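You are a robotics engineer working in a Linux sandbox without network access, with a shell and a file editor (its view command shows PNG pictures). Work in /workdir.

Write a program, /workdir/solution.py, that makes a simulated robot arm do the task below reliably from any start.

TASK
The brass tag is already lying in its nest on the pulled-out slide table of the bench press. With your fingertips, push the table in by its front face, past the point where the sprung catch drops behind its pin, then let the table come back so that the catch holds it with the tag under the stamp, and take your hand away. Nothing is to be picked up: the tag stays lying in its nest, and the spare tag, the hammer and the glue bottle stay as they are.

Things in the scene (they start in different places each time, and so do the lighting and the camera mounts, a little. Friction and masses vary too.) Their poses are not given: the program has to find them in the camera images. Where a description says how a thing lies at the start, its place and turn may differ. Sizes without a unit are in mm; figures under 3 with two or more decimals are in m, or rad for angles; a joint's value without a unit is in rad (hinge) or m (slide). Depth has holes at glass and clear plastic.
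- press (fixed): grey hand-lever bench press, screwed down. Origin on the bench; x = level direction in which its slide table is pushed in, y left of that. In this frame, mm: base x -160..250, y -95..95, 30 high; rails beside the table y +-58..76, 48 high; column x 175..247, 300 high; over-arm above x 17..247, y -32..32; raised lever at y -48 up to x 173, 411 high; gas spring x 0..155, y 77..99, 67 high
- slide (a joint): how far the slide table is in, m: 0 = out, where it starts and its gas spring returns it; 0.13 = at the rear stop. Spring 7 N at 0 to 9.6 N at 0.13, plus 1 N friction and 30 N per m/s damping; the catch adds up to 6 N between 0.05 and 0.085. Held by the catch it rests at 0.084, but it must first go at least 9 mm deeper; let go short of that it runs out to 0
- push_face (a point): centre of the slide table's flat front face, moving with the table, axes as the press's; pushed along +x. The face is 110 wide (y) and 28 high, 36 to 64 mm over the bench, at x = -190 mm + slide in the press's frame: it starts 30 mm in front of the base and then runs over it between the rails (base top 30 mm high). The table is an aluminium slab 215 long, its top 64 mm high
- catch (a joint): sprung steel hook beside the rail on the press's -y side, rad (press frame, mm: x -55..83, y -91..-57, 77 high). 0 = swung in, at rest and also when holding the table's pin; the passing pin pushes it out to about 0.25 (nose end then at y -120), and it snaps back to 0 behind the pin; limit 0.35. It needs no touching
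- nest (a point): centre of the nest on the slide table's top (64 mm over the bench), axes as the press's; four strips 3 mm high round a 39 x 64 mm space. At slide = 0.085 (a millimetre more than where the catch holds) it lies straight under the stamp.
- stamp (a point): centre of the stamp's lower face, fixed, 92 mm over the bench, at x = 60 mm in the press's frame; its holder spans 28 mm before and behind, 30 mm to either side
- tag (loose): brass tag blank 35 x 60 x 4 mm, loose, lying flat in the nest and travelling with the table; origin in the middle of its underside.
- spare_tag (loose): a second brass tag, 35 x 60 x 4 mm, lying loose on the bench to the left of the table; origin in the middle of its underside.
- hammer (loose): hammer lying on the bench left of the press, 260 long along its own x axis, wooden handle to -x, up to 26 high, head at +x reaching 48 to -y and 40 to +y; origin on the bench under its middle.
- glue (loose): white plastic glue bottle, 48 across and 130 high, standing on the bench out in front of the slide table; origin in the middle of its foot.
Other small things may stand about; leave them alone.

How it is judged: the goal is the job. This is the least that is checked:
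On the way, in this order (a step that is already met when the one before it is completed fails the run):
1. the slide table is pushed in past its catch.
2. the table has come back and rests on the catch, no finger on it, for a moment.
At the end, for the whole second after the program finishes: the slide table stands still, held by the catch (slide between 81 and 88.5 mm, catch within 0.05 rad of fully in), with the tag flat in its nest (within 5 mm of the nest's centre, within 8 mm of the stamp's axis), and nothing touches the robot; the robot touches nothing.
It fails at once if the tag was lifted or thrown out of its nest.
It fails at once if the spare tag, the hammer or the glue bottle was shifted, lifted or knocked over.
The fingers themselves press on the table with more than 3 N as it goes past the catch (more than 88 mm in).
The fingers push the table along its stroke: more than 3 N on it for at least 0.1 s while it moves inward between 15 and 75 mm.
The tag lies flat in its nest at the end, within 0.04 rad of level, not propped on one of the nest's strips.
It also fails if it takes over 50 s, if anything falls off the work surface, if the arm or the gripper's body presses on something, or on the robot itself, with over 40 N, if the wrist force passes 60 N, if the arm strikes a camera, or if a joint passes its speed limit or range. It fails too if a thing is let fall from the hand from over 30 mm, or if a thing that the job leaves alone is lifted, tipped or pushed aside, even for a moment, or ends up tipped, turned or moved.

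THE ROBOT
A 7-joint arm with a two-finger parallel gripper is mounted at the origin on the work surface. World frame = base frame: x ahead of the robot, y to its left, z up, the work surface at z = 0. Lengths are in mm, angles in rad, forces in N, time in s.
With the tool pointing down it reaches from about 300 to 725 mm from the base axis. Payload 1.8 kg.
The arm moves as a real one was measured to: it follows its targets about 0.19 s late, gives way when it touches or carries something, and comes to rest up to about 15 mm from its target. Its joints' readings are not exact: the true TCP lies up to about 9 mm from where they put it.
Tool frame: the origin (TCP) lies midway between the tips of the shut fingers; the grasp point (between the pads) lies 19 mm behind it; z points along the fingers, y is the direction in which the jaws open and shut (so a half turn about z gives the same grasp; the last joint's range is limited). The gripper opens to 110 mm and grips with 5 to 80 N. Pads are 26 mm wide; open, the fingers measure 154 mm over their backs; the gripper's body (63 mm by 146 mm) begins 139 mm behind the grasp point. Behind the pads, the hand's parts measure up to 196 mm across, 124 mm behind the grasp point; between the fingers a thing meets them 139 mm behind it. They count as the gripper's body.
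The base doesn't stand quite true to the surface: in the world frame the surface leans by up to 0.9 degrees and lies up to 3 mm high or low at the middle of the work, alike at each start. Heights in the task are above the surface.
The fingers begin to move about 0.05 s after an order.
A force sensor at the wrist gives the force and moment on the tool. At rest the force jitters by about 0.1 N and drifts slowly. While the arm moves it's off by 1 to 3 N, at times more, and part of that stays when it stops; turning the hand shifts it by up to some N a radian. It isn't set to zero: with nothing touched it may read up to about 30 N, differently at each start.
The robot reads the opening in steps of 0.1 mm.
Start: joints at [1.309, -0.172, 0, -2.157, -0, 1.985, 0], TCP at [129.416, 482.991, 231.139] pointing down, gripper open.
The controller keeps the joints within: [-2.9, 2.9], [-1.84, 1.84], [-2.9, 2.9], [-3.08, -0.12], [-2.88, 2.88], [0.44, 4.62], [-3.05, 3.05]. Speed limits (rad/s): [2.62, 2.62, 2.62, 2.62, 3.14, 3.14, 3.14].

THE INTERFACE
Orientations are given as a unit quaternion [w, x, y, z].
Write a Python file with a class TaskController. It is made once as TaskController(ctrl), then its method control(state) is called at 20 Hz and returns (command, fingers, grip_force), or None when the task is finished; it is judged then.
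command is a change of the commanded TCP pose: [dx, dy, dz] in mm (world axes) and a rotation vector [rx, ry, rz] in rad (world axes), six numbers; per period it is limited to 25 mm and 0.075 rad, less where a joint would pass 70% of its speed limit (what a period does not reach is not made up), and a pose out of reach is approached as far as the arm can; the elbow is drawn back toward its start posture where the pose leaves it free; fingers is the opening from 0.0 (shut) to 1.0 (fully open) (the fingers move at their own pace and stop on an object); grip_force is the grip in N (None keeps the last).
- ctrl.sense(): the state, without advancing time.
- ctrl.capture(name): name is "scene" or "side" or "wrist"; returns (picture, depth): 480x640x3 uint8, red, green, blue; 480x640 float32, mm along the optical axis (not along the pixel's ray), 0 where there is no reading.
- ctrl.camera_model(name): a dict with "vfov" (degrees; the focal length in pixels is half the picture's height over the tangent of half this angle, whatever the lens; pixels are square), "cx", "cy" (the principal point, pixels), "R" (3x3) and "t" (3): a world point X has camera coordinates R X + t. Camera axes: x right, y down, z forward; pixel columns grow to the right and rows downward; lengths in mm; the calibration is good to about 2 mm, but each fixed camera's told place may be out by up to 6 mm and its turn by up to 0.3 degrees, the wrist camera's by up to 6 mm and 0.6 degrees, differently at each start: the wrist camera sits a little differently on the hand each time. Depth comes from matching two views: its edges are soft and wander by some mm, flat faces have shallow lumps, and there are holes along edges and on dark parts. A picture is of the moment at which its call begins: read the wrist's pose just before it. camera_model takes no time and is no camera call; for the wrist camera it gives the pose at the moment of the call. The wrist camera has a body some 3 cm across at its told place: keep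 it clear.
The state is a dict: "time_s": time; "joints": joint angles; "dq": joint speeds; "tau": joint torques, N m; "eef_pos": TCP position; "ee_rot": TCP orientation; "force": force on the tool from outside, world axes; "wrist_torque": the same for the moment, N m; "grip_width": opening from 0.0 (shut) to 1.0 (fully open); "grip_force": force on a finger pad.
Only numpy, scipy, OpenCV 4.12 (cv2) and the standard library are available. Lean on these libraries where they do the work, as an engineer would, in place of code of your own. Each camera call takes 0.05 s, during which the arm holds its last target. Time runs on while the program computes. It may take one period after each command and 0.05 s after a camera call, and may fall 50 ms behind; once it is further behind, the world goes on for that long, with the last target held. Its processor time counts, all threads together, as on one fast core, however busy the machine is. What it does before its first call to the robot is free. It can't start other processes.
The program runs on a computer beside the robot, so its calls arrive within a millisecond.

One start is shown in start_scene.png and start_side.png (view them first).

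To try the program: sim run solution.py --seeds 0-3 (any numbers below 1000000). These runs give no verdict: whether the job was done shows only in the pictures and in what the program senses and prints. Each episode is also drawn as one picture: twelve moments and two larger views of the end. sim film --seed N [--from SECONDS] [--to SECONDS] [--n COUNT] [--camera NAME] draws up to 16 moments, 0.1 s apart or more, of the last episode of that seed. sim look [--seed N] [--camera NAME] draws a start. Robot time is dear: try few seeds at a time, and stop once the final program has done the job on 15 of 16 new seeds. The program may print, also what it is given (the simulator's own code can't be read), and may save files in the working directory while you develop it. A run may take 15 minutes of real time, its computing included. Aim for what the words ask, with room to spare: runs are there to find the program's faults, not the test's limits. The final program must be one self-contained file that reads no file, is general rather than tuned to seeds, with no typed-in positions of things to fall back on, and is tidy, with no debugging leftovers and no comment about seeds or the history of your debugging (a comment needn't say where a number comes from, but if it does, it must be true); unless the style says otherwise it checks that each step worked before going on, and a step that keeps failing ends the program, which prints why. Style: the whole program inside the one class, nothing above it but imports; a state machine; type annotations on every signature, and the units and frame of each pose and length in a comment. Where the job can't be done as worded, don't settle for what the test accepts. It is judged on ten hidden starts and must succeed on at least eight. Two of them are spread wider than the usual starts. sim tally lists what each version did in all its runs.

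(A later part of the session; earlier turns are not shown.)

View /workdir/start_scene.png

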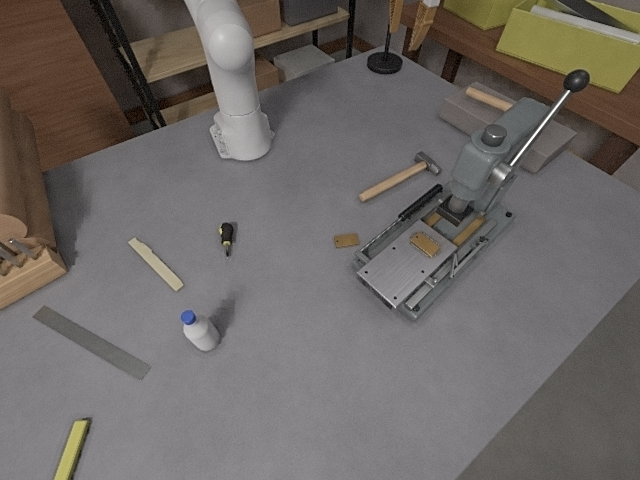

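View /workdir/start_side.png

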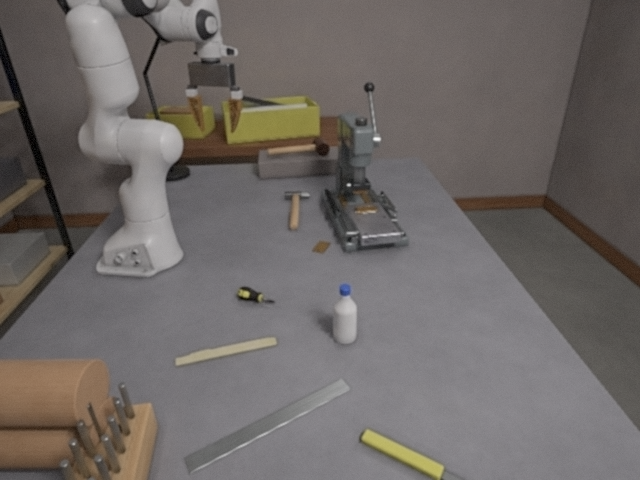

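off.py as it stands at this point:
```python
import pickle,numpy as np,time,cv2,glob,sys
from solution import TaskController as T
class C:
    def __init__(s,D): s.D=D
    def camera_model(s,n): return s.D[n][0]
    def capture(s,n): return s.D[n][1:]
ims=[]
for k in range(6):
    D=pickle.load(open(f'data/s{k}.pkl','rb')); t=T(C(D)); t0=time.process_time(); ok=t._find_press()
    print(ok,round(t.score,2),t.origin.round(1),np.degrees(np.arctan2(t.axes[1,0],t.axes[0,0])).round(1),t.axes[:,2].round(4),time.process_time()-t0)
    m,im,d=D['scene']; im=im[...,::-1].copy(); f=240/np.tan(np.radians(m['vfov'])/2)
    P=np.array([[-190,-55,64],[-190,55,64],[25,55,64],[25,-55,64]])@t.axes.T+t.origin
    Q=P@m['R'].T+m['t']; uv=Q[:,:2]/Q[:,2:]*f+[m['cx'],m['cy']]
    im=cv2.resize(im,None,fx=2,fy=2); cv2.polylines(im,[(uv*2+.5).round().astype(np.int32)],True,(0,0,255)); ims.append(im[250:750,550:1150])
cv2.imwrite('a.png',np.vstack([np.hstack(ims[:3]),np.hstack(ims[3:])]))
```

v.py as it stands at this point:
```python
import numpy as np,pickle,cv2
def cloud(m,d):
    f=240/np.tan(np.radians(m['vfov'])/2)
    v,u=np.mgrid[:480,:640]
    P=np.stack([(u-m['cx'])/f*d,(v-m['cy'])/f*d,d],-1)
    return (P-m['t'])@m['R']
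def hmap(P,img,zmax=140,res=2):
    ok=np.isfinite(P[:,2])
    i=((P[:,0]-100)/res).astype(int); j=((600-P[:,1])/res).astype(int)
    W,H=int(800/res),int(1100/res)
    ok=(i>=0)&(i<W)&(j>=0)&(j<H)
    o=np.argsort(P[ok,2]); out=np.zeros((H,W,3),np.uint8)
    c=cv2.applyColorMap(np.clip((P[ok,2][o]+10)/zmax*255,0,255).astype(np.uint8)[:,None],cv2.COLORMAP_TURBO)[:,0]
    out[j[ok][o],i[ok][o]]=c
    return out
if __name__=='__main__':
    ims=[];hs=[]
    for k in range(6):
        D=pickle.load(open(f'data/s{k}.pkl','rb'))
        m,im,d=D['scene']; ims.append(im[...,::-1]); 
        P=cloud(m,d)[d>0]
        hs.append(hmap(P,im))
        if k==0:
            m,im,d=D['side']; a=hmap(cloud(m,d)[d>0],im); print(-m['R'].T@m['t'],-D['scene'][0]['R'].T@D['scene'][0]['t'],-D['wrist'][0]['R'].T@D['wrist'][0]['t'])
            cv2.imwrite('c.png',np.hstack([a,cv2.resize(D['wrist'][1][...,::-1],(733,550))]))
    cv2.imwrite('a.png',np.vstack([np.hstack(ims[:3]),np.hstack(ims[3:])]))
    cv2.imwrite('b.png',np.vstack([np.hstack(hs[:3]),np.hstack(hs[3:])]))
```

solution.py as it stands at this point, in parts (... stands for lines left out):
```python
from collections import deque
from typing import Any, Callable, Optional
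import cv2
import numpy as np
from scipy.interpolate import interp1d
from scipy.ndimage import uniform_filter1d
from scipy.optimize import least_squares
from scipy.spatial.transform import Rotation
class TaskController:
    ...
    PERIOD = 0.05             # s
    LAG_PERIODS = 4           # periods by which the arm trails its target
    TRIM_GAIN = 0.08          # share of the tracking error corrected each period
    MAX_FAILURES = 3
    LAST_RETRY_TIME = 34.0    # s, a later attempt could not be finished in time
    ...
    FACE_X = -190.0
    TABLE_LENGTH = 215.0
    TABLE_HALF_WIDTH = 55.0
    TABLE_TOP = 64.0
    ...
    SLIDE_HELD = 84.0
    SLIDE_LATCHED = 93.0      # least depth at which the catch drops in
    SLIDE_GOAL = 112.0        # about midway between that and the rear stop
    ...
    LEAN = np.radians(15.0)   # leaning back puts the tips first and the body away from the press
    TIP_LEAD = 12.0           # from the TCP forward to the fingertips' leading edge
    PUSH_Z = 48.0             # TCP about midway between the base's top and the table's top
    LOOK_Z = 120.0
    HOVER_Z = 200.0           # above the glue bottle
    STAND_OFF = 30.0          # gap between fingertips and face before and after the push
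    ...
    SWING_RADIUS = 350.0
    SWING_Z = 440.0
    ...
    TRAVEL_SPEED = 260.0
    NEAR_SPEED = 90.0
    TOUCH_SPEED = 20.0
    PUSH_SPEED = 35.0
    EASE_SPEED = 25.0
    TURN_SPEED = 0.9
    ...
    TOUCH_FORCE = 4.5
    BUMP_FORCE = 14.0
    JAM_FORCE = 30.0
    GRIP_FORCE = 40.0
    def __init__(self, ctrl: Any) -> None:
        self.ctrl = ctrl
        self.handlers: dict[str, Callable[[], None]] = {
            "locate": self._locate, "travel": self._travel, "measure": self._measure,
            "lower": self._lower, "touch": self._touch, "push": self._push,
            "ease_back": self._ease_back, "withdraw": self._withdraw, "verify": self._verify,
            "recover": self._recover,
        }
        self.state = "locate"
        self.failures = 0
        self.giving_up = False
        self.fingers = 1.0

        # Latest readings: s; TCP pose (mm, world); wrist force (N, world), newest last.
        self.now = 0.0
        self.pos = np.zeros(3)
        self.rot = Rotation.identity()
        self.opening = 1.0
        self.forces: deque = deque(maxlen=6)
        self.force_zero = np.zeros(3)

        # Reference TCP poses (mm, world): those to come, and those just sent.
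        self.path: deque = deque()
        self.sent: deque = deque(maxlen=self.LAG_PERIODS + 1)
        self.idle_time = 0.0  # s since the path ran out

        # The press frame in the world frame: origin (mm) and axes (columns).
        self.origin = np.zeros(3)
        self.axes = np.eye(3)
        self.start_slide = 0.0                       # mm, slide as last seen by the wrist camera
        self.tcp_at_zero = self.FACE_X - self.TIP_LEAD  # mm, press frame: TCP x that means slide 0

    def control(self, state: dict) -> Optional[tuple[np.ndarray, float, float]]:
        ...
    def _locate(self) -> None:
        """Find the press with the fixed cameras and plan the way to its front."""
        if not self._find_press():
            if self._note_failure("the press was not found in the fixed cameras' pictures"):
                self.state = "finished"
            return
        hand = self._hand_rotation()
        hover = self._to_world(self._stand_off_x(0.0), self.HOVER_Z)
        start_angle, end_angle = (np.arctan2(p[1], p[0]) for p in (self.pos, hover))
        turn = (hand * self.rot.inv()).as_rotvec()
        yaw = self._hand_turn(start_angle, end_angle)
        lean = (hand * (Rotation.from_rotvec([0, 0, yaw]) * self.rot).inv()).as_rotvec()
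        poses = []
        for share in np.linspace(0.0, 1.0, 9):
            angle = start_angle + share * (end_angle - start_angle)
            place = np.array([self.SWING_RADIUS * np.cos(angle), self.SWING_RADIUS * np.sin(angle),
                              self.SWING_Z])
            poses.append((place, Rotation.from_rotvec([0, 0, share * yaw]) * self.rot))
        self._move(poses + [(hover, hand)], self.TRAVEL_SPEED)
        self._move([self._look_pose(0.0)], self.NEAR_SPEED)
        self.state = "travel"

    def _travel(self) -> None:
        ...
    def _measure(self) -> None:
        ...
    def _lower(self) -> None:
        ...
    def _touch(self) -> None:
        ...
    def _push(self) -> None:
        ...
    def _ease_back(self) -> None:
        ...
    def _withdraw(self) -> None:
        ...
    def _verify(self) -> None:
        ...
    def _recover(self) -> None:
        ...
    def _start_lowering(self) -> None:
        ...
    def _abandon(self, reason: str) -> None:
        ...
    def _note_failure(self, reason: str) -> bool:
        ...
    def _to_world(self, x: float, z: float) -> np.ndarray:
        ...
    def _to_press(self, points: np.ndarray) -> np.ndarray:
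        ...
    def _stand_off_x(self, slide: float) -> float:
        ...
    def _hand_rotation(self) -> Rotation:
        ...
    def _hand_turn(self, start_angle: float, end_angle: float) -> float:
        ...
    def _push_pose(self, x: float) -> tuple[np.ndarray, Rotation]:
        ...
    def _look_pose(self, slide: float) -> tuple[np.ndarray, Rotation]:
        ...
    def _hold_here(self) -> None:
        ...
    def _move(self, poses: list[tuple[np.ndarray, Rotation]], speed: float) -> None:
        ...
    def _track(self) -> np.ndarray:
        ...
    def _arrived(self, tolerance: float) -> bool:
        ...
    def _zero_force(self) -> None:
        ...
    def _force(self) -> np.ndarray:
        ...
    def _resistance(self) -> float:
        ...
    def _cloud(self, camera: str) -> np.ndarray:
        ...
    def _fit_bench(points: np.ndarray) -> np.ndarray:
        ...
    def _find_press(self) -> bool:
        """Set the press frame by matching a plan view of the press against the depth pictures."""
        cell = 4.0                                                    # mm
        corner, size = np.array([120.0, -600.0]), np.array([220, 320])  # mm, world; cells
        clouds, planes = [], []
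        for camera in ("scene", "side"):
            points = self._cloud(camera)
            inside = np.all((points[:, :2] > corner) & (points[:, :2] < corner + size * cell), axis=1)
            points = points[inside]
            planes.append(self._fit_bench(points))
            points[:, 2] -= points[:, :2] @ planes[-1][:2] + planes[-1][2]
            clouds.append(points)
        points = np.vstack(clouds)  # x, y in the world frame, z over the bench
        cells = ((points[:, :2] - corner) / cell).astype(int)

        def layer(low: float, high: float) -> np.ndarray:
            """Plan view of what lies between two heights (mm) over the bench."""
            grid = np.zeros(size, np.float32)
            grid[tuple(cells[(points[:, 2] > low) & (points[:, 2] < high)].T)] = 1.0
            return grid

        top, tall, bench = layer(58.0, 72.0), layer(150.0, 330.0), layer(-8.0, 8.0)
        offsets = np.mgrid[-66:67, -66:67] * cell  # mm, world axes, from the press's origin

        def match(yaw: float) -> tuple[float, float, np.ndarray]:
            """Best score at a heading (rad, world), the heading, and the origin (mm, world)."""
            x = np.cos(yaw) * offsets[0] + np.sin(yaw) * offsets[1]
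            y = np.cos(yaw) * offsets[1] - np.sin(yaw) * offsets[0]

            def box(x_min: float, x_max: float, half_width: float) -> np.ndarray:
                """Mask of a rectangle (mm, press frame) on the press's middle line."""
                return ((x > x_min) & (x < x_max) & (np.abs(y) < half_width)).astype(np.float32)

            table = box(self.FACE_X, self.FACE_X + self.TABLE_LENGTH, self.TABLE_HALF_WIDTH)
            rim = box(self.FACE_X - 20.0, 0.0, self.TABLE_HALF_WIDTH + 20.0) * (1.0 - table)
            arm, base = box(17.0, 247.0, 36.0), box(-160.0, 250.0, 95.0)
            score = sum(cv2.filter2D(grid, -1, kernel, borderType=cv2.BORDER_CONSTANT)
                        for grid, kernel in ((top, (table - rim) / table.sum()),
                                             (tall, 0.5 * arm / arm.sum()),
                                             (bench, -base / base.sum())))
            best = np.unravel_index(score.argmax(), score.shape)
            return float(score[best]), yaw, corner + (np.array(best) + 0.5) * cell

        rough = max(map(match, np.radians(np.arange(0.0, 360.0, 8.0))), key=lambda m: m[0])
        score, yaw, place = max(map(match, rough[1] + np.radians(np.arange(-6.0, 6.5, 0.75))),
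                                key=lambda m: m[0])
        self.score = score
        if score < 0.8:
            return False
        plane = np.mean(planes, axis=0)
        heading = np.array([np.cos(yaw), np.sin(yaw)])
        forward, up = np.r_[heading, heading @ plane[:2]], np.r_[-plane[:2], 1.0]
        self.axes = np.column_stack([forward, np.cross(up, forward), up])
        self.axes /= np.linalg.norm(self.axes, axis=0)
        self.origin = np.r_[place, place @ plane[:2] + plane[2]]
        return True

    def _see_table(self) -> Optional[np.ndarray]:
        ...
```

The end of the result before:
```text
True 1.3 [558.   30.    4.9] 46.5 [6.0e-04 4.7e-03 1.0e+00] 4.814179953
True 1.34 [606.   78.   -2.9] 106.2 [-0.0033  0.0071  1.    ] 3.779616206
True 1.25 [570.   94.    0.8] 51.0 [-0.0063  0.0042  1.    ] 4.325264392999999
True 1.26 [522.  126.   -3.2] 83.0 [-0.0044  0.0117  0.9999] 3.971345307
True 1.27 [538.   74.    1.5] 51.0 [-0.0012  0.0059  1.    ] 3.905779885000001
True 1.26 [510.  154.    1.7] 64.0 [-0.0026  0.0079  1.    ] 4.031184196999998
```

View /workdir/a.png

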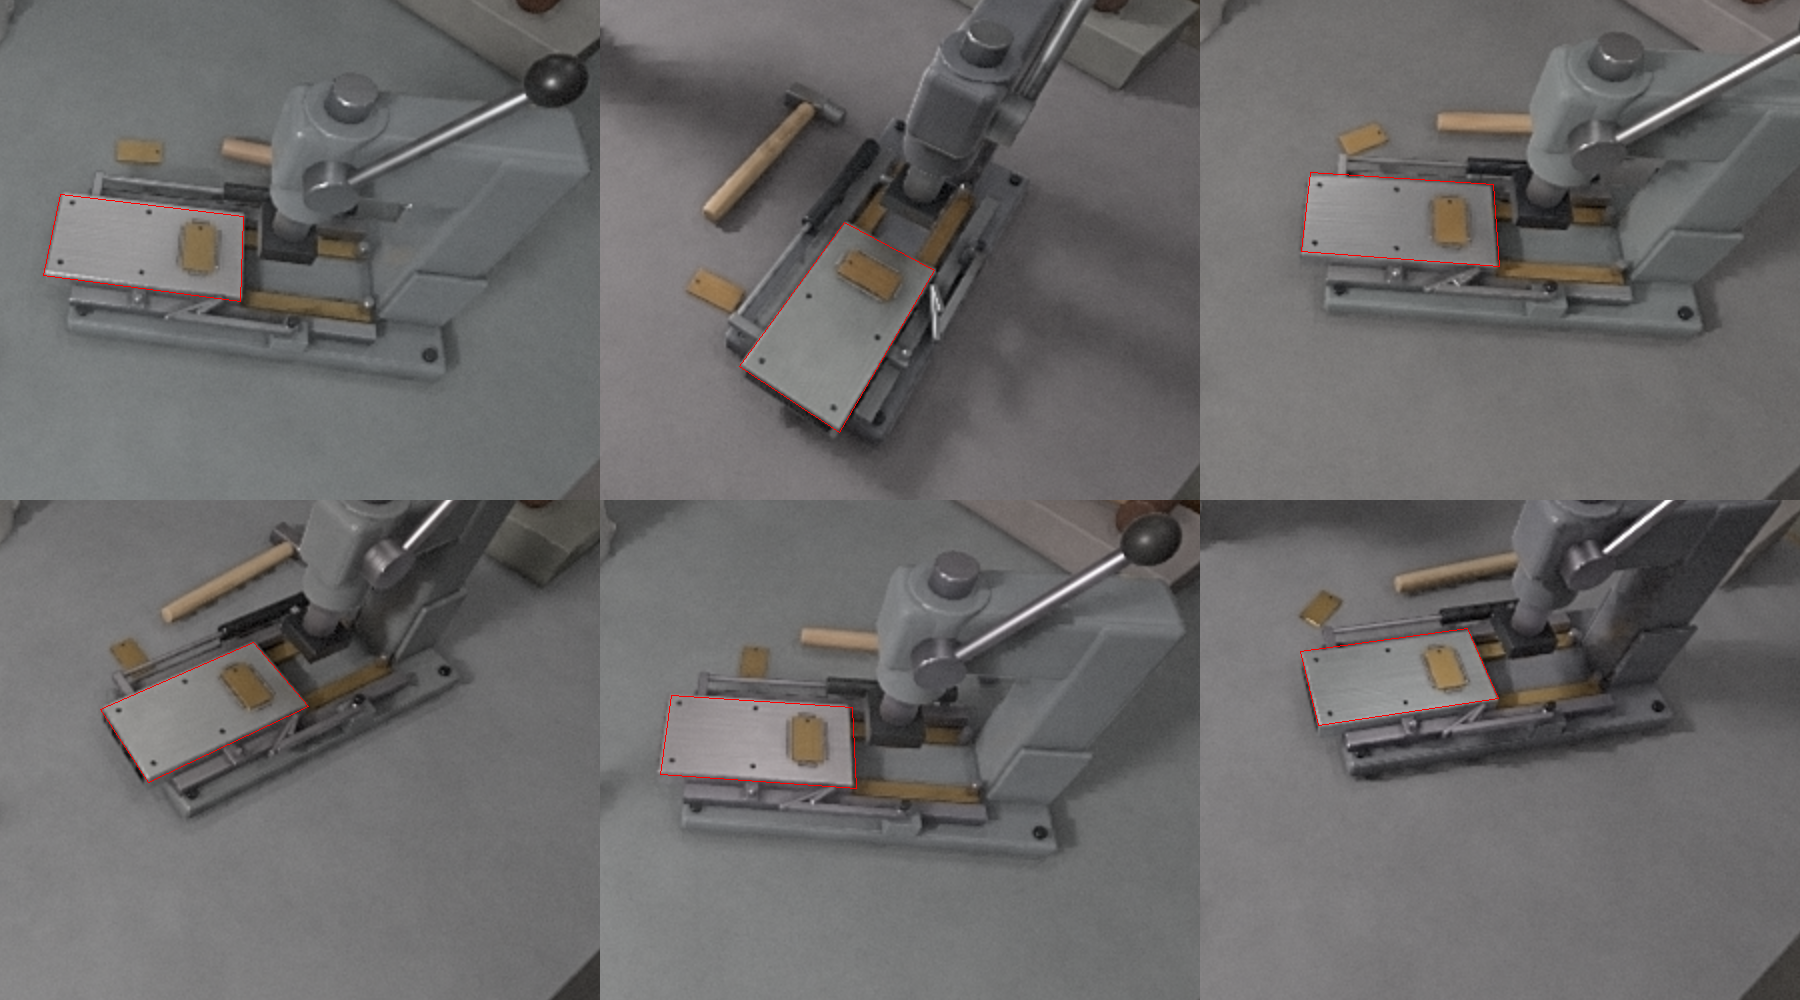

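```bash
cd /workdir; python3 - <<'E'
s=open('solution.py').read()
s=s.replace("np.arange(0.0, 360.0, 8.0)","np.arange(0.0, 360.0, 12.0)").replace("np.arange(-6.0, 6.5, 0.75)","np.arange(-8.0, 8.5, 1.0)")
s=s.replace("        self.ctrl = ctrl\n","        cv2.setNumThreads(1)\n        self.ctrl = ctrl\n")
s=s.replace("        turn = (hand * self.rot.inv()).as_rotvec()\n","").replace("        lean = (hand * (Rotation.from_rotvec([0, 0, yaw]) * self.rot).inv()).as_rotvec()\n","")
open('solution.py','w').write(s)
E
OMP_NUM_THREADS=1 OPENBLAS_NUM_THREADS=1 python3 off.py
cat > dbg_tail.py <<'E'

import pickle
Base=TaskController
class Spy:
    def __init__(s,c): s.c=c; s.caps=[]
    def camera_model(s,n): s.m=s.c.camera_model(n); return s.m
    def capture(s,n):
        st=s.c.sense(); r=s.c.capture(n); s.caps.append((n,s.m,r[0],r[1],st)); return r
class TaskController(Base):
    def __init__(s,c): super().__init__(Spy(c)); s.log=[]; s.id=None
    def _see_table(s):
        r=super()._see_table(); print('  seen',None if r is None else r.round(1)); s.ctrl.caps[-1]+=(s.origin.copy(),s.axes.copy()); return r
    def control(s,st):
        a=s.state; r=super().control(st)
        if s.id is None: s.id=int(abs(st['force'][0])*1000); print('id',s.id,'origin',s.origin.round(),'yaw',np.degrees(np.arctan2(s.axes[1,0],s.axes[0,0])).round())
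        s.log.append((st['time_s'],a,s._to_press(s.pos),s._to_press(s.sent[-1][0]),s._force(),st['joints'],s.pos,st['grip_width']))
        if a!=s.state: print(f"  {st['time_s']:.2f} {a}->{s.state}",s._to_press(s.pos).round(1),s._force().round(1))
        if r is None: pickle.dump((s.log,s.ctrl.caps),open(f'/workdir/data/r{s.id}.pkl','wb'))
        return r
E
cat solution.py dbg_tail.py > dbg.py; sim run dbg.py --seeds 0-1; ls pics
```

```text
True 1.3 [558.   30.    4.9] 46.0 [6.0e-04 4.7e-03 1.0e+00] 2.7424675769999998
True 1.34 [606.   78.   -2.9] 106.0 [-0.0033  0.0071  1.    ] 2.6607453679999997
True 1.25 [570.   94.    0.8] 51.0 [-0.0063  0.0042  1.    ] 2.682399791999999
True 1.26 [522.  126.   -3.2] 83.0 [-0.0044  0.0117  0.9999] 2.6770801310000003
True 1.27 [538.   74.    1.5] 51.0 [-0.0012  0.0059  1.    ] 2.649083510999999
True 1.26 [510.  154.    1.7] 64.0 [-0.0026  0.0079  1.    ] 2.6788529679999993
seed 0: ran (28.97 s, 1.82 s of it while the program computed)
  peaks (forces smoothed over 0.04 s; joint_speed as a share of its limit): {'wrist_N': 13.28, 'joint_speed': 0.28}
  printed:
    id 5767 origin [558.  34.   5.] yaw 47.0
      0.00 locate->travel [ 35.9 619.  228.5] [ 12.2   3.5 -18.7]
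      9.88 travel->measure [-232.     0.5  119.1] [  7.1   1.9 -19.4]
      seen [-188.3   -4.1   63.7]
      9.93 measure->lower [-233.7    4.5  119.5] [ 0.2 -0.1 -0. ]
    Trying again: the hand did not settle, shut, in front of the face.
      14.03 lower->recover [-232.2   -2.5   47.6] [ 0.2  0.3 -0. ]
      15.68 recover->measure [-2.311e+02 -1.000e-01  1.228e+02] [ 0.4 -0.3 -0.1]
      seen [-190.     0.7   63.9]
      15.72 measure->lower [-231.2   -0.7  122.9] [ 0.1 -0.1  0.1]
      17.88 lower->touch [-2.324e+02  1.000e-01  4.610e+01] [ 0.   0.1 -0. ]
      19.82 touch->push [-202.2    0.4   48.8] [-4.6  0.9  2.2]
      22.93 push->ease_back [-91.7  -0.2  48.3] [-10.1   1.5   5.5]
      25.12 ease_back->withdraw [-121.9   -2.4   50.4] [ 0.2 -0.1  0.2]
      27.52 withdraw->verify [-149.6    1.5  121.7] [ 0.5 -0.1  0.3]
      seen [-103.9   -0.7   64.8]
    Done: the catch holds the table, seen 86.1 mm in.
      27.57 verify->finished [-149.6    1.4  121.6] [0.4 0.1 0.4]
seed 1: ran (23.28 s, 2.43 s of it while the program computed)
  peaks (forces smoothed over 0.04 s; joint_speed as a share of its limit): {'wrist_N': 12.96, 'joint_speed': 0.33}
  printed:
    id 1695 origin [606.  78.  -3.] yaw 106.0
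      0.00 locate->travel [519.2 345.6 239. ] [-10.6   1.3  -4.9]
      9.89 travel->measure [-232.4   -2.4  118.4] [-8.2  3.3 -4.5]
      seen [-193.2    6.    71.2]
      9.94 measure->lower [-229.5   -8.4  111.4] [ 0.1  0.2 -0.3]
      12.72 lower->touch [-231.2    1.5   48.3] [0.  0.2 0.1]
      14.97 touch->push [-202.3   -2.5   47.6] [-4.9 -1.2 -1. ]
      17.87 push->ease_back [-91.2   0.1  47.9] [-10.7  -4.5  -1.4]
      20.02 ease_back->withdraw [-117.9    5.1   48.8] [-1.   0.5 -0.5]
      21.77 withdraw->verify [-148.5   -2.7  121.2] [ 0.1 -0.1 -0.3]
      seen [-105.5    3.    63.5]
    Done: the catch holds the table, seen 84.5 mm in.
      21.82 verify->finished [-148.7   -2.6  121.1] [ 0.1 -0.5 -0.1]
seed 0 drawn, picture: /workdir/pics/film_8_0.png
seed 1 drawn, picture: /workdir/pics/film_8_1.png
2 run
film_8_0.png
film_8_1.png
```

View /workdir/pics/film_8_1.png

```bash
cd /workdir; cat > lg.py <<'E'
import pickle,sys,numpy as np
np.set_printoptions(suppress=True,linewidth=200)
log,caps=pickle.load(open(f'data/r{sys.argv[1]}.pkl','rb'))
for l in log[::int(sys.argv[2])]: print(f'{l[0]:.2f} {l[1]:9s}',l[2].round(1),(l[2]-l[3]).round(1),l[4].round(1),round(l[7],3), l[5].round(2) if l[1]=='travel' else '')
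E
python3 lg.py 1695 3; python3 lg.py 5767 4 | sed -n 38,75p
python3 - <<'E'
import pickle,numpy as np,cv2
from v import cloud
rows=[]
for i in (5767,1695):
    log,caps=pickle.load(open(f'data/r{i}.pkl','rb')); r=[]
    for c in (caps[2],caps[-1]):
        P=(cloud(c[1],c[3])-c[5])@c[6]
        h=cv2.applyColorMap(np.clip((P[...,2]+10)/100*255,0,255).astype(np.uint8),cv2.COLORMAP_TURBO); h[c[3]==0]=0
        r+=[c[2][...,::-1],h]
    rows.append(np.hstack(r))
cv2.imwrite('a.png',cv2.resize(np.vstack(rows),None,fx=.75,fy=.75))
E
```

View /workdir/a.png

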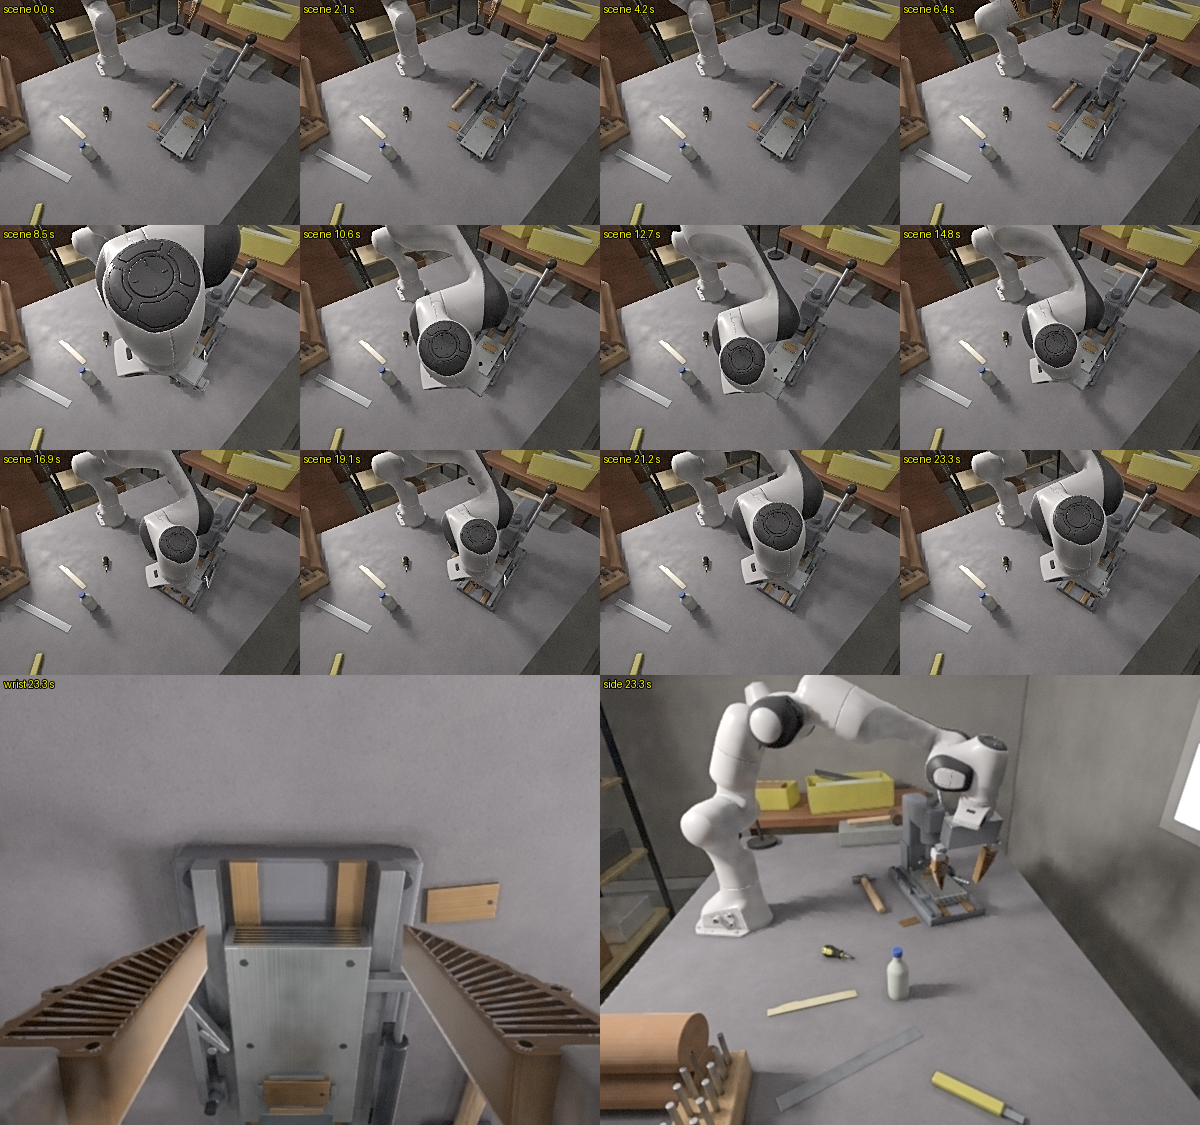

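```text
0.00 locate    [519.2 345.6 239. ] [ 0.6 -0.4 -1. ] [-10.6   1.3  -4.9] 1.0 
2.49 travel    [519.2 345.6 239. ] [ 6.  -3.6 -9.5] [-10.4   1.3  -4.9] 1.0 [ 1.31 -0.17 -0.   -2.16 -0.    1.99 -0.  ]
2.64 travel    [519.3 345.5 239.9] [ 17.  -10.1 -25.8] [-10.2   0.9  -5.3] 1.0 [ 1.31 -0.17 -0.   -2.16 -0.    1.99  0.  ]
2.79 travel    [515.1 348.  247.7] [ 29.  -17.2 -43.8] [-9.8  0.9 -5.6] 1.0 [ 1.31 -0.19 -0.   -2.16  0.    1.97 -0.  ]
2.94 travel    [502.3 355.6 267.7] [ 36.  -21.3 -55.2] [-10.    1.4  -5.7] 1.0 [ 1.31 -0.24 -0.   -2.15 -0.    1.91 -0.  ]
3.09 travel    [483.4 366.8 299.9] [ 37.  -21.9 -54.4] [-10.    1.1  -6.4] 1.0 [ 1.31 -0.31 -0.   -2.14  0.    1.82 -0.  ]
3.24 travel    [461.7 379.6 336.6] [ 35.1 -20.8 -49.2] [-9.9  1.  -5.6] 1.0 [ 1.31 -0.39 -0.   -2.12 -0.    1.72  0.  ]
3.39 travel    [439.3 392.9 370.9] [ 32.1 -15.4 -42.7] [-11.2   1.1  -4.9] 1.0 [ 1.31 -0.47 -0.   -2.1   0.    1.63 -0.  ]
3.54 travel    [418.2 404.9 400.9] [ 29.5  -2.1 -32. ] [-10.6   2.7  -5.2] 1.0 [ 1.31 -0.53 -0.   -2.07  0.    1.55  0.  ]
3.69 travel    [399.6 410.4 424. ] [ 28.6  13.9 -19.5] [-10.8   2.7  -4.9] 1.0 [ 1.3  -0.57 -0.01 -2.04  0.    1.48  0.01]
3.84 travel    [382.8 405.8 438.2] [29.6 27.9 -7.6] [-10.4   2.3  -4.4] 1.0 [ 1.28 -0.59 -0.02 -2.02 -0.    1.44  0.05]
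3.99 travel    [366.3 390.2 443.7] [31.6 32.5 -1.9] [-10.1   2.8  -4.6] 1.0 [ 1.24 -0.6  -0.04 -2.   -0.01  1.42  0.09]
4.14 travel    [348.  369.1 443.4] [33.3 30.1 -2.1] [-10.    1.2  -4.5] 1.0 [ 1.19 -0.6  -0.06 -2.   -0.02  1.42  0.15]
4.29 travel    [327.5 349.3 442.6] [34.6 27.1 -2.7] [-10.5   1.5  -4.7] 1.0 [ 1.14 -0.6  -0.07 -2.   -0.03  1.42  0.22]
4.44 travel    [306.2 331.8 442.2] [35.9 25.  -3. ] [-10.8   2.3  -4.5] 1.0 [ 1.08 -0.6  -0.09 -2.   -0.04  1.41  0.29]
4.59 travel    [284.2 315.9 442.6] [38.  22.3 -2.3] [-10.9   2.5  -4.5] 1.0 [ 1.03 -0.59 -0.1  -2.   -0.05  1.41  0.35]
4.74 travel    [261.1 301.5 443.2] [39.8 19.5 -1.5] [-10.5   1.9  -4.8] 1.0 [ 0.97 -0.59 -0.11 -1.99 -0.06  1.41  0.42]
4.89 travel    [236.9 288.7 443.6] [41.3 16.1 -0.9] [-10.3   2.7  -5.3] 1.0 [ 0.91 -0.59 -0.12 -1.99 -0.07  1.4   0.49]
5.04 travel    [211.7 277.8 443.8] [42.6 12.5 -0.5] [-9.6  3.5 -4.7] 1.0 [ 0.85 -0.59 -0.13 -1.99 -0.07  1.4   0.55]
5.19 travel    [185.7 269.  443.8] [43.4  9.3 -0.3] [-10.1   3.1  -4.1] 1.0 [ 0.79 -0.59 -0.14 -1.98 -0.08  1.4   0.61]
5.34 travel    [159.1 262.3 443.8] [44.1  5.4 -0.1] [-10.1   3.9  -5. ] 1.0 [ 0.72 -0.59 -0.15 -1.98 -0.08  1.4   0.68]
5.49 travel    [132.  257.7 443.7] [44.5  2.1  0. ] [-9.5  3.1 -5. ] 1.0 [ 0.66 -0.59 -0.16 -1.98 -0.09  1.4   0.74]
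5.64 travel    [104.6 255.2 443.5] [44.5 -1.8  0. ] [-9.1  2.7 -5.3] 1.0 [ 0.59 -0.59 -0.17 -1.98 -0.09  1.39  0.8 ]
5.79 travel    [ 77.1 254.9 443.3] [44.3 -5.4  0. ] [-8.7  3.5 -5.3] 1.0 [ 0.53 -0.59 -0.18 -1.98 -0.1   1.39  0.86]
5.94 travel    [ 49.7 256.7 443.1] [43.7 -8.9 -0. ] [-8.7  3.9 -5.2] 1.0 [ 0.46 -0.59 -0.18 -1.98 -0.1   1.39  0.92]
6.09 travel    [ 22.4 260.7 442.9] [ 42.7 -12.7  -0. ] [-8.1  3.3 -4.8] 1.0 [ 0.39 -0.59 -0.19 -1.98 -0.1   1.39  0.98]
6.24 travel    [ -4.5 266.9 442.7] [ 41.1 -13.4   1.3] [-7.6  3.5 -4.3] 1.0 [ 0.32 -0.59 -0.2  -1.98 -0.11  1.39  1.04]
6.39 travel    [-30.5 275.  442.3] [37.3 -3.5  8.3] [-7.5  3.6 -4.9] 1.0 [ 0.25 -0.59 -0.2  -1.97 -0.11  1.39  1.1 ]
6.54 travel    [-53.3 283.6 440.5] [33.6 17.2 20.1] [-7.5  4.  -4.3] 1.0 [ 0.19 -0.59 -0.21 -1.97 -0.11  1.39  1.14]
6.69 travel    [-73.9 284.8 433.4] [29.2 40.9 32.8] [-8.2  5.5 -3.4] 1.0 [ 0.14 -0.56 -0.22 -1.97 -0.11  1.41  1.16]
6.84 travel    [-94.2 269.  418.8] [23.7 53.1 41.1] [-7.4  4.4 -5. ] 1.0 [ 0.11 -0.51 -0.24 -1.97 -0.11  1.46  1.17]
6.99 travel    [-107.7  241.9  394.5] [24.8 53.9 39.7] [-7.7  3.7 -4.8] 1.0 [ 0.09 -0.43 -0.25 -1.97 -0.08  1.53  1.16]
7.14 travel    [-119.5  212.7  367.5] [27.8 52.6 35.7] [-6.7  3.1 -4.8] 1.0 [ 0.08 -0.33 -0.27 -1.95 -0.04  1.6   1.14]
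7.29 travel    [-132.9  184.4  343.4] [29.2 52.1 34.5] [-8.7  3.5 -5.2] 1.0 [ 0.06 -0.22 -0.28 -1.91  0.01  1.64  1.09]
7.44 travel    [-147.6  156.6  322.1] [29.2 52.2 36.2] [-7.4  3.5 -4.1] 1.0 [ 0.04 -0.11 -0.29 -1.84  0.07  1.67  1.05]
7.59 travel    [-162.6  128.9  301.7] [28.9 52.4 38.8] [-7.8  3.8 -5. ] 1.0 [ 0.01  0.01 -0.29 -1.76  0.12  1.68  1.  ]
7.74 travel    [-178.4  101.3  280.8] [27.9 52.7 40.8] [-8.5  4.1 -3.2] 1.0 [-0.02  0.13 -0.29 -1.66  0.18  1.69  0.96]
7.89 travel    [-195.3   71.4  258.7] [23.4 46.2 37.9] [-7.7  3.5 -4.8] 1.0 [-0.06  0.26 -0.28 -1.55  0.23  1.69  0.93]
8.04 travel    [-212.4   40.2  235.2] [14.6 30.8 27.4] [-7.9  3.5 -5.2] 1.0 [-0.11  0.39 -0.25 -1.43  0.27  1.69  0.91]
8.19 travel    [-224.7   17.4  214. ] [ 6.7 16.1 13. ] [-7.5  2.6 -5.7] 1.0 [-0.15  0.51 -0.22 -1.3   0.29  1.66  0.91]
8.34 travel    [-232.4    3.6  200.2] [-0.4  3.6  1.7] [-8.8  2.8 -5.5] 1.0 [-0.19  0.6  -0.19 -1.19  0.29  1.63  0.91]
8.49 travel    [-236.8   -3.7  194.9] [-4.8 -3.7  8.4] [-8.2  2.7 -5.1] 1.0 [-0.21  0.64 -0.16 -1.12  0.3   1.61  0.91]
8.64 travel    [-237.    -6.3  192.4] [-5.  -6.3 19.4] [-8.1  3.6 -4.3] 1.0 [-0.23  0.66 -0.15 -1.11  0.3   1.61  0.91]
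8.79 travel    [-234.1   -5.6  187. ] [-2.1 -5.6 27.5] [-8.   3.1 -4.1] 1.0 [-0.24  0.66 -0.13 -1.11  0.3   1.61  0.91]
8.94 travel    [-231.6   -5.5  175.8] [ 0.4 -5.5 29.8] [-8.   3.8 -4.6] 1.0 [-0.24  0.66 -0.12 -1.14  0.3   1.63  0.91]
9.09 travel    [-230.8   -6.1  160.3] [ 1.2 -6.1 27.8] [-8.2  3.5 -4.7] 1.0 [-0.25  0.66 -0.1  -1.18  0.29  1.67  0.9 ]
9.24 travel    [-230.8   -5.3  143.9] [ 1.2 -5.3 22.7] [-7.9  3.  -4.5] 1.0 [-0.25  0.66 -0.09 -1.22  0.28  1.72  0.9 ]
9.39 travel    [-230.6   -3.7  129.1] [ 1.4 -3.7  9.1] [-8.   3.6 -5.4] 1.0 [-0.26  0.66 -0.08 -1.25  0.28  1.75  0.9 ]
9.54 travel    [-230.3   -1.9  120.3] [ 1.7 -1.9  0.3] [-7.7  3.3 -5.1] 1.0 [-0.26  0.66 -0.07 -1.28  0.27  1.77  0.9 ]
9.69 travel    [-231.    -1.8  118.3] [ 1.  -1.8 -1.7] [-7.9  3.  -4.5] 1.0 [-0.27  0.66 -0.06 -1.28  0.26  1.78  0.9 ]
9.84 travel    [-232.1   -2.3  118.3] [-0.1 -2.3 -1.7] [-8.   3.4 -4.3] 1.0 [-0.28  0.66 -0.05 -1.28  0.25  1.79  0.9 ]
10.12 lower     [-229.7   -8.   111.9] [-0.6 -2.4  3.6] [-0.1  0.1 -0.3] 1.0 
10.27 lower     [-229.8   -7.8  111.3] [-0.2 -3.4 16.4] [-0.2 -0.2  0.5] 0.588 
10.42 lower     [-230.5   -7.2  104.1] [-0.1 -4.1 22.6] [ 0.1 -0.1  0.2] 0.076 
10.57 lower     [-230.1   -4.1   92. ] [ 0.9 -2.3 23.9] [ 0.  -0.  -0.6] 0.004 
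10.72 lower     [-229.4   -0.7   79.4] [ 2.2 -0.1 24.8] [-0.1  0.4  0.1] 0.004 
10.87 lower     [-229.4    1.5   66.5] [ 2.6  1.5 18.5] [ 0.3  0.6 -0. ] 0.004 
11.02 lower     [-229.6    3.    54.5] [2.4 3.  6.5] [-0.   0.2 -0.6] 0.004 
11.17 lower     [-229.7    3.4   48.9] [2.3 3.4 0.9] [-0.4 -0.1 -0.6] 0.004 
11.32 lower     [-229.8    2.9   48.5] [2.2 2.9 0.5] [ 0.  -0.1 -0.1] 0.004 
11.47 lower     [-229.9    2.5   48.6] [2.1 2.5 0.6] [-0.2 -0.2 -0.1] 0.004 
11.62 lower     [-230.1    2.4   48.7] [1.9 2.4 0.7] [ 0.   0.1 -0.2] 0.004 
11.77 lower     [-230.3    2.3   48.7] [1.7 2.3 0.7] [-0.1 -0.  -0.1] 0.004 
11.92 lower     [-230.4    2.3   48.8] [1.6 2.3 0.8] [-0.   0.2 -0.2] 0.004 
12.07 lower     [-230.6    2.3   48.8] [1.4 2.3 0.8] [-0.4  0.  -0.2] 0.004 
12.22 lower     [-230.6    2.3   48.9] [1.4 2.3 0.9] [-0.2 -0.1 -0.2] 0.004 
12.37 lower     [-230.7    2.3   48.8] [1.3 2.3 0.8] [-0.1  0.1 -0.2] 0.004 
12.52 lower     [-230.7    2.2   48.6] [1.3 2.2 0.6] [0.  0.2 0.1] 0.004 
12.67 lower     [-231.     1.7   48.3] [1.  1.7 0.3] [0.1 0.1 0.2] 0.004 
12.82 touch     [-231.4    1.2   48.1] [-2.4  1.2  0.1] [ 0.  -0.1 -0.2] 0.004 
12.97 touch     [-230.7    0.6   47.9] [-4.7  0.6 -0.1] [ 0.  -0.  -0.2] 0.004 
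13.12 touch     [-228.8   -0.8   48.1] [-5.8 -0.8  0.1] [ 0.1 -0.2 -0.2] 0.004 
13.27 touch     [-226.8   -2.4   48.4] [-6.8 -2.4  0.4] [ 0.3 -0.4 -0.3] 0.004 
13.42 touch     [-224.8   -4.    48.5] [-7.8 -4.   0.5] [-0.2  0.  -0.2] 0.004 
13.57 touch     [-222.7   -5.1   47.5] [-8.7 -5.1 -0.5] [-0.2 -0.1 -0.1] 0.004 
13.72 touch     [-220.    -5.7   45.3] [-9.  -5.7 -2.7] [-0.1  0.3 -0.5] 0.004 
13.87 touch     [-217.    -5.8   43. ] [-9.  -5.8 -5. ] [ 0.  -0.4 -0.7] 0.004 
14.02 touch     [-213.5   -5.2   42.8] [-8.5 -5.2 -5.2] [-0.4 -0.2 -0.8] 0.004 
14.17 touch     [-209.6   -4.2   44.2] [-7.6 -4.2 -3.8] [-0.2 -0.4  0.2] 0.004 
14.32 touch     [-205.7   -3.1   46.2] [-6.7 -3.1 -1.8] [-0.   0.1 -0.4] 0.004 
14.47 touch     [-203.3   -2.5   47.2] [-7.3 -2.5 -0.8] [-0.9 -0.3 -1. ] 0.004 
14.62 touch     [-203.    -2.4   47.4] [-10.   -2.4  -0.6] [-1.9 -0.8 -1. ] 0.004 
14.77 touch     [-202.7   -2.5   47.4] [-12.7  -2.5  -0.6] [-3.1 -1.2 -1. ] 0.004 
14.92 touch     [-202.4   -2.5   47.5] [-15.4  -2.5  -0.5] [-4.2 -1.2 -1. ] 0.004 
15.07 push      [-202.1   -2.6   47.6] [-20.4  -2.6  -0.4] [-6.  -1.3 -1. ] 0.004 
15.22 push      [-201.7   -2.7   47.7] [-25.2  -2.7  -0.3] [-8.1 -1.1 -1.3] 0.004 
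15.37 push      [-199.2   -2.7   47.7] [-27.9  -2.7  -0.3] [-9.6 -1.7 -0.9] 0.004 
15.52 push      [-193.2   -2.8   47.7] [-27.2  -2.8  -0.3] [-9.4 -1.8 -1.1] 0.004 
15.67 push      [-185.4   -2.8   47.6] [-24.7  -2.8  -0.4] [-9.7 -1.8 -1.4] 0.004 
15.82 push      [-177.1   -2.9   47.5] [-21.6  -2.9  -0.5] [-9.9 -2.4 -1.7] 0.004 
15.97 push      [-169.3   -3.    47.5] [-19.1  -3.   -0.5] [-10.   -2.7  -1. ] 0.004 
16.12 push      [-162.2   -3.    47.4] [-17.2  -3.   -0.6] [-10.2  -3.1  -1.6] 0.004 
16.27 push      [-155.7   -3.    47.4] [-16.   -3.   -0.6] [-9.5 -3.9 -1.4] 0.004 
16.42 push      [-149.4   -2.9   47.4] [-14.9  -2.9  -0.6] [-10.1  -3.9  -1.5] 0.004 
16.57 push      [-143.8   -3.    47.3] [-14.5  -3.   -0.7] [-10.6  -3.9  -1.8] 0.004 
16.72 push      [-138.3   -2.5   47.3] [-14.3  -2.5  -0.7] [-10.8  -4.   -1.4] 0.004 
16.87 push      [-132.7   -1.9   47.4] [-13.9  -1.9  -0.6] [-11.3  -4.4  -1.9] 0.004 
17.02 push      [-127.1   -1.8   47.4] [-13.6  -1.8  -0.6] [-11.7  -4.4  -1.7] 0.004 
17.17 push      [-121.8   -1.9   47.4] [-13.5  -1.9  -0.6] [-12.   -4.5  -1.8] 0.004 
17.32 push      [-115.9   -1.8   47.4] [-12.9  -1.8  -0.6] [-11.8  -4.4  -1.9] 0.004 
17.47 push      [-106.8   -0.7   47.6] [-9.  -0.7 -0.4] [-11.1  -4.4  -1.6] 0.004 
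17.62 push      [-99.9  -0.4  47.7] [-7.4 -0.4 -0.3] [-10.7  -4.   -1.9] 0.004 
17.77 push      [-94.3  -0.1  47.8] [-3.9 -0.1 -0.2] [-10.9  -3.8  -1.7] 0.004 
17.92 ease_back [-89.9   0.4  47.9] [ 3.   0.4 -0.1] [-10.4  -4.4  -1.6] 0.004 
18.07 ease_back [-88.2   1.3  48.2] [8.4 1.3 0.2] [-10.   -3.6  -1.5] 0.004 
18.22 ease_back [-88.4   1.3  48.2] [12.   1.3  0.2] [-9.3 -3.9 -1.5] 0.004 
18.37 ease_back [-88.9   1.4  48.2] [15.2  1.4  0.2] [-8.2 -3.4 -1. ] 0.004 
18.52 ease_back [-91.2   2.2  48.1] [16.6  2.2  0.1] [-7.4 -3.   0.1] 0.004 
18.67 ease_back [-95.4   3.4  48. ] [16.2  3.4  0. ] [-7.5 -3.  -0.2] 0.004 
18.82 ease_back [-100.4    4.5   48.3] [14.9  4.5  0.3] [-7.2 -2.6 -1.3] 0.004 
18.97 ease_back [-105.7    5.3   48.8] [13.4  5.3  0.8] [-7.  -2.4 -2.2] 0.004 
19.12 ease_back [-110.9    5.5   49. ] [12.   5.5  1. ] [-7.  -1.8 -2.3] 0.004 
19.27 ease_back [-115.5    5.4   49. ] [11.1  5.4  1. ] [-7.3 -1.7 -2.1] 0.004 
19.42 ease_back [-116.7    6.2   49.2] [13.6  6.2  1.2] [-5.  -1.3 -2.3] 0.004 
19.57 ease_back [-117.1    6.2   48.9] [13.2  6.2  0.9] [-3.5 -0.8 -1.2] 0.004 
19.72 ease_back [-117.2    6.    48.8] [13.1  6.   0.8] [-2.9  0.3 -0.5] 0.004 
19.87 ease_back [-117.5    5.8   48.8] [12.8  5.8  0.8] [-2.   0.3 -0.7] 0.004 
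20.02 ease_back [-117.9    5.1   48.8] [14.   5.1  0.8] [-1.   0.5 -0.5] 0.004 
20.17 withdraw  [-118.5    3.9   49. ] [25.2  3.9  0.9] [ 0.4  0.1 -0.5] 0.004 
20.32 withdraw  [-123.2    1.9   49.9] [24.8  1.9 -7.5] [ 0.8 -0.1 -0.7] 0.004 
20.47 withdraw  [-134.     1.1   52.8] [ 14.    1.1 -18. ] [-0.6 -0.2 -1.4] 0.004 
20.62 withdraw  [-141.1   -0.3   61.4] [  6.9  -0.3 -22.9] [-0.7  0.6 -0.9] 0.004 
20.77 withdraw  [-143.7   -4.2   72.3] [  4.3  -4.2 -25.6] [-0.3 -0.2 -0.7] 0.004 
20.92 withdraw  [-144.2   -6.4   84.9] [  3.8  -6.4 -26.4] [-0.4  0.3 -0.9] 0.004 
21.07 withdraw  [-144.3   -6.7   99.6] [  3.7  -6.7 -20.4] [-0.2  0.  -0.3] 0.004 
21.22 withdraw  [-144.9   -5.8  113.8] [ 3.1 -5.8 -6.2] [0.  0.2 0.1] 0.087 
21.37 withdraw  [-146.3   -4.8  121. ] [ 1.7 -4.8  1. ] [-0.1 -0.1  0.2] 0.601 
21.52 withdraw  [-147.4   -3.8  121.5] [ 0.6 -3.8  1.5] [ 0.2  0.1 -0.4] 0.974 
21.67 withdraw  [-148.2   -3.1  121.3] [-0.2 -3.1  1.3] [-0.  -0.  -0.3] 0.999 
21.82 verify    [-148.7   -2.6  121.1] [-0.7 -2.6  1.1] [ 0.1 -0.5 -0.1] 1.0 
9.22 travel    [-231.2    1.   142. ] [ 0.8  1.  20.8] [  6.8   1.9 -19.9] 1.0 [-0.21 -0.42 -0.28 -2.64  0.19  2.31  1.73]
9.43 travel    [-231.3    1.1  125. ] [0.7 1.1 5. ] [  7.2   1.9 -19.5] 1.0 [-0.21 -0.38 -0.28 -2.66  0.21  2.36  1.7 ]
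9.62 travel    [-231.9    1.4  118.7] [ 0.1  1.4 -1.3] [  7.4   1.6 -19.4] 1.0 [-0.22 -0.37 -0.27 -2.67  0.22  2.37  1.7 ]
9.82 travel    [-231.9    0.7  119. ] [ 0.1  0.7 -1. ] [  7.1   1.6 -19.4] 1.0 [-0.23 -0.37 -0.26 -2.67  0.23  2.37  1.69]
10.12 lower     [-233.7    4.2  119.8] [-0.2  0.6  8.5] [ 0.2  0.2 -0. ] 0.918 
10.32 lower     [-232.4    2.3  117.2] [ 0.6 -0.2 23.8] [0.3 0.  0.9] 0.215 
10.53 lower     [-232.4    1.9  101.4] [ 0.2  0.4 26. ] [-0.1  0.   0.4] 0.004 
10.72 lower     [-233.7    1.9   81.1] [-1.5  1.4 23.6] [ 0.  -0.2  0.1] 0.004 
10.93 lower     [-234.3    0.8   62.2] [-2.3  0.8 14.2] [-0.2 -0.3 -0.5] 0.004 
11.12 lower     [-234.4    1.3   47.6] [-2.4  1.3 -0.4] [-0.3  0.1 -0.6] 0.004 
11.32 lower     [-232.9    2.3   44.4] [-0.9  2.3 -3.6] [-0.2  0.4  0.1] 0.004 
11.53 lower     [-230.9    2.1   44.7] [ 1.1  2.1 -3.3] [-0.   0.1 -0.1] 0.004 
11.72 lower     [-230.2    2.    44.9] [ 1.8  2.  -3.1] [0.1 0.2 0.1] 0.004 
11.93 lower     [-230.9    1.1   45.2] [ 1.1  1.1 -2.8] [ 0.1 -0.   0. ] 0.004 
12.12 lower     [-231.7   -0.    45.7] [ 0.3 -0.  -2.3] [ 0.2 -0.1 -0. ] 0.004 
12.32 lower     [-232.    -0.8   46.1] [-0.  -0.8 -1.9] [ 0.2  0.4 -0.1] 0.004 
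12.53 lower     [-232.1   -1.1   46.3] [-0.1 -1.1 -1.7] [ 0.2  0.3 -0.1] 0.004 
12.72 lower     [-232.2   -1.4   46.4] [-0.2 -1.4 -1.6] [0.3 0.4 0. ] 0.004 
12.93 lower     [-232.3   -1.5   46.5] [-0.3 -1.5 -1.5] [ 0.3  0.2 -0.1] 0.004 
13.12 lower     [-232.4   -1.7   46.5] [-0.4 -1.7 -1.5] [0.3 0.1 0. ] 0.004 
13.32 lower     [-232.4   -1.8   46.6] [-0.4 -1.8 -1.4] [ 0.1  0.1 -0.2] 0.004 
13.53 lower     [-232.4   -2.    46.8] [-0.4 -2.  -1.2] [0.2 0.2 0.1] 0.004 
13.72 lower     [-232.3   -2.2   47.2] [-0.3 -2.2 -0.8] [-0.1  0.3 -0. ] 0.004 
13.93 lower     [-232.2   -2.5   47.5] [-0.2 -2.5 -0.5] [0.1 0.1 0.2] 0.004 
14.12 recover   [-232.2   -2.6   47.7] [-0.2 -2.6 -4.4] [ 0.2  0.4 -0.1] 0.004 
14.32 recover   [-231.8   -3.    49.4] [  0.2  -3.  -20.7] [ 0.2  0.2 -0.8] 0.004 
14.53 recover   [-228.    -2.4   62.8] [  4.   -2.4 -25.3] [ 0.4  0.2 -0.1] 0.004 
14.72 recover   [-226.6   -2.9   83.6] [  5.4  -2.9 -22.5] [-0.3 -0.3 -0.1] 0.004 
14.93 recover   [-227.1   -2.2  103.8] [  4.9  -2.2 -16. ] [-0.1 -0.3 -0.5] 0.004 
15.12 recover   [-228.1   -1.6  119.9] [ 3.9 -1.6 -0.1] [0.1 0.4 0.7] 0.416 
15.32 recover   [-229.6   -1.2  123.6] [ 2.4 -1.2  3.6] [ 0.1  0.1 -0.2] 0.974 
15.53 recover   [-230.6   -0.4  123.1] [ 1.4 -0.4  3.1] [-0.1  0.2 -0.3] 1.0 
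15.72 measure   [-231.2   -0.7  122.9] [ 0.8 -0.   4.3] [ 0.1 -0.1  0.1] 1.0 
15.97 lower     [-231.5   -0.4  122.6] [ 0.5  0.1 20.4] [0.2 0.2 0.6] 0.588 
16.18 lower     [-233.5    4.8  113.3] [-1.5  5.2 29.2] [0.  0.4 0.7] 0.026 
16.38 lower     [-238.9    5.1   93.8] [-6.9  5.2 27.6] [-0.8  0.1  0.1] 0.004 
16.57 lower     [-239.3    3.7   72.6] [-7.3  3.7 23. ] [-0.4  0.3  0.1] 0.004 
16.77 lower     [-235.9    3.2   53.8] [-3.9  3.2  5.8] [-0.2  0.4 -0.2] 0.004
```

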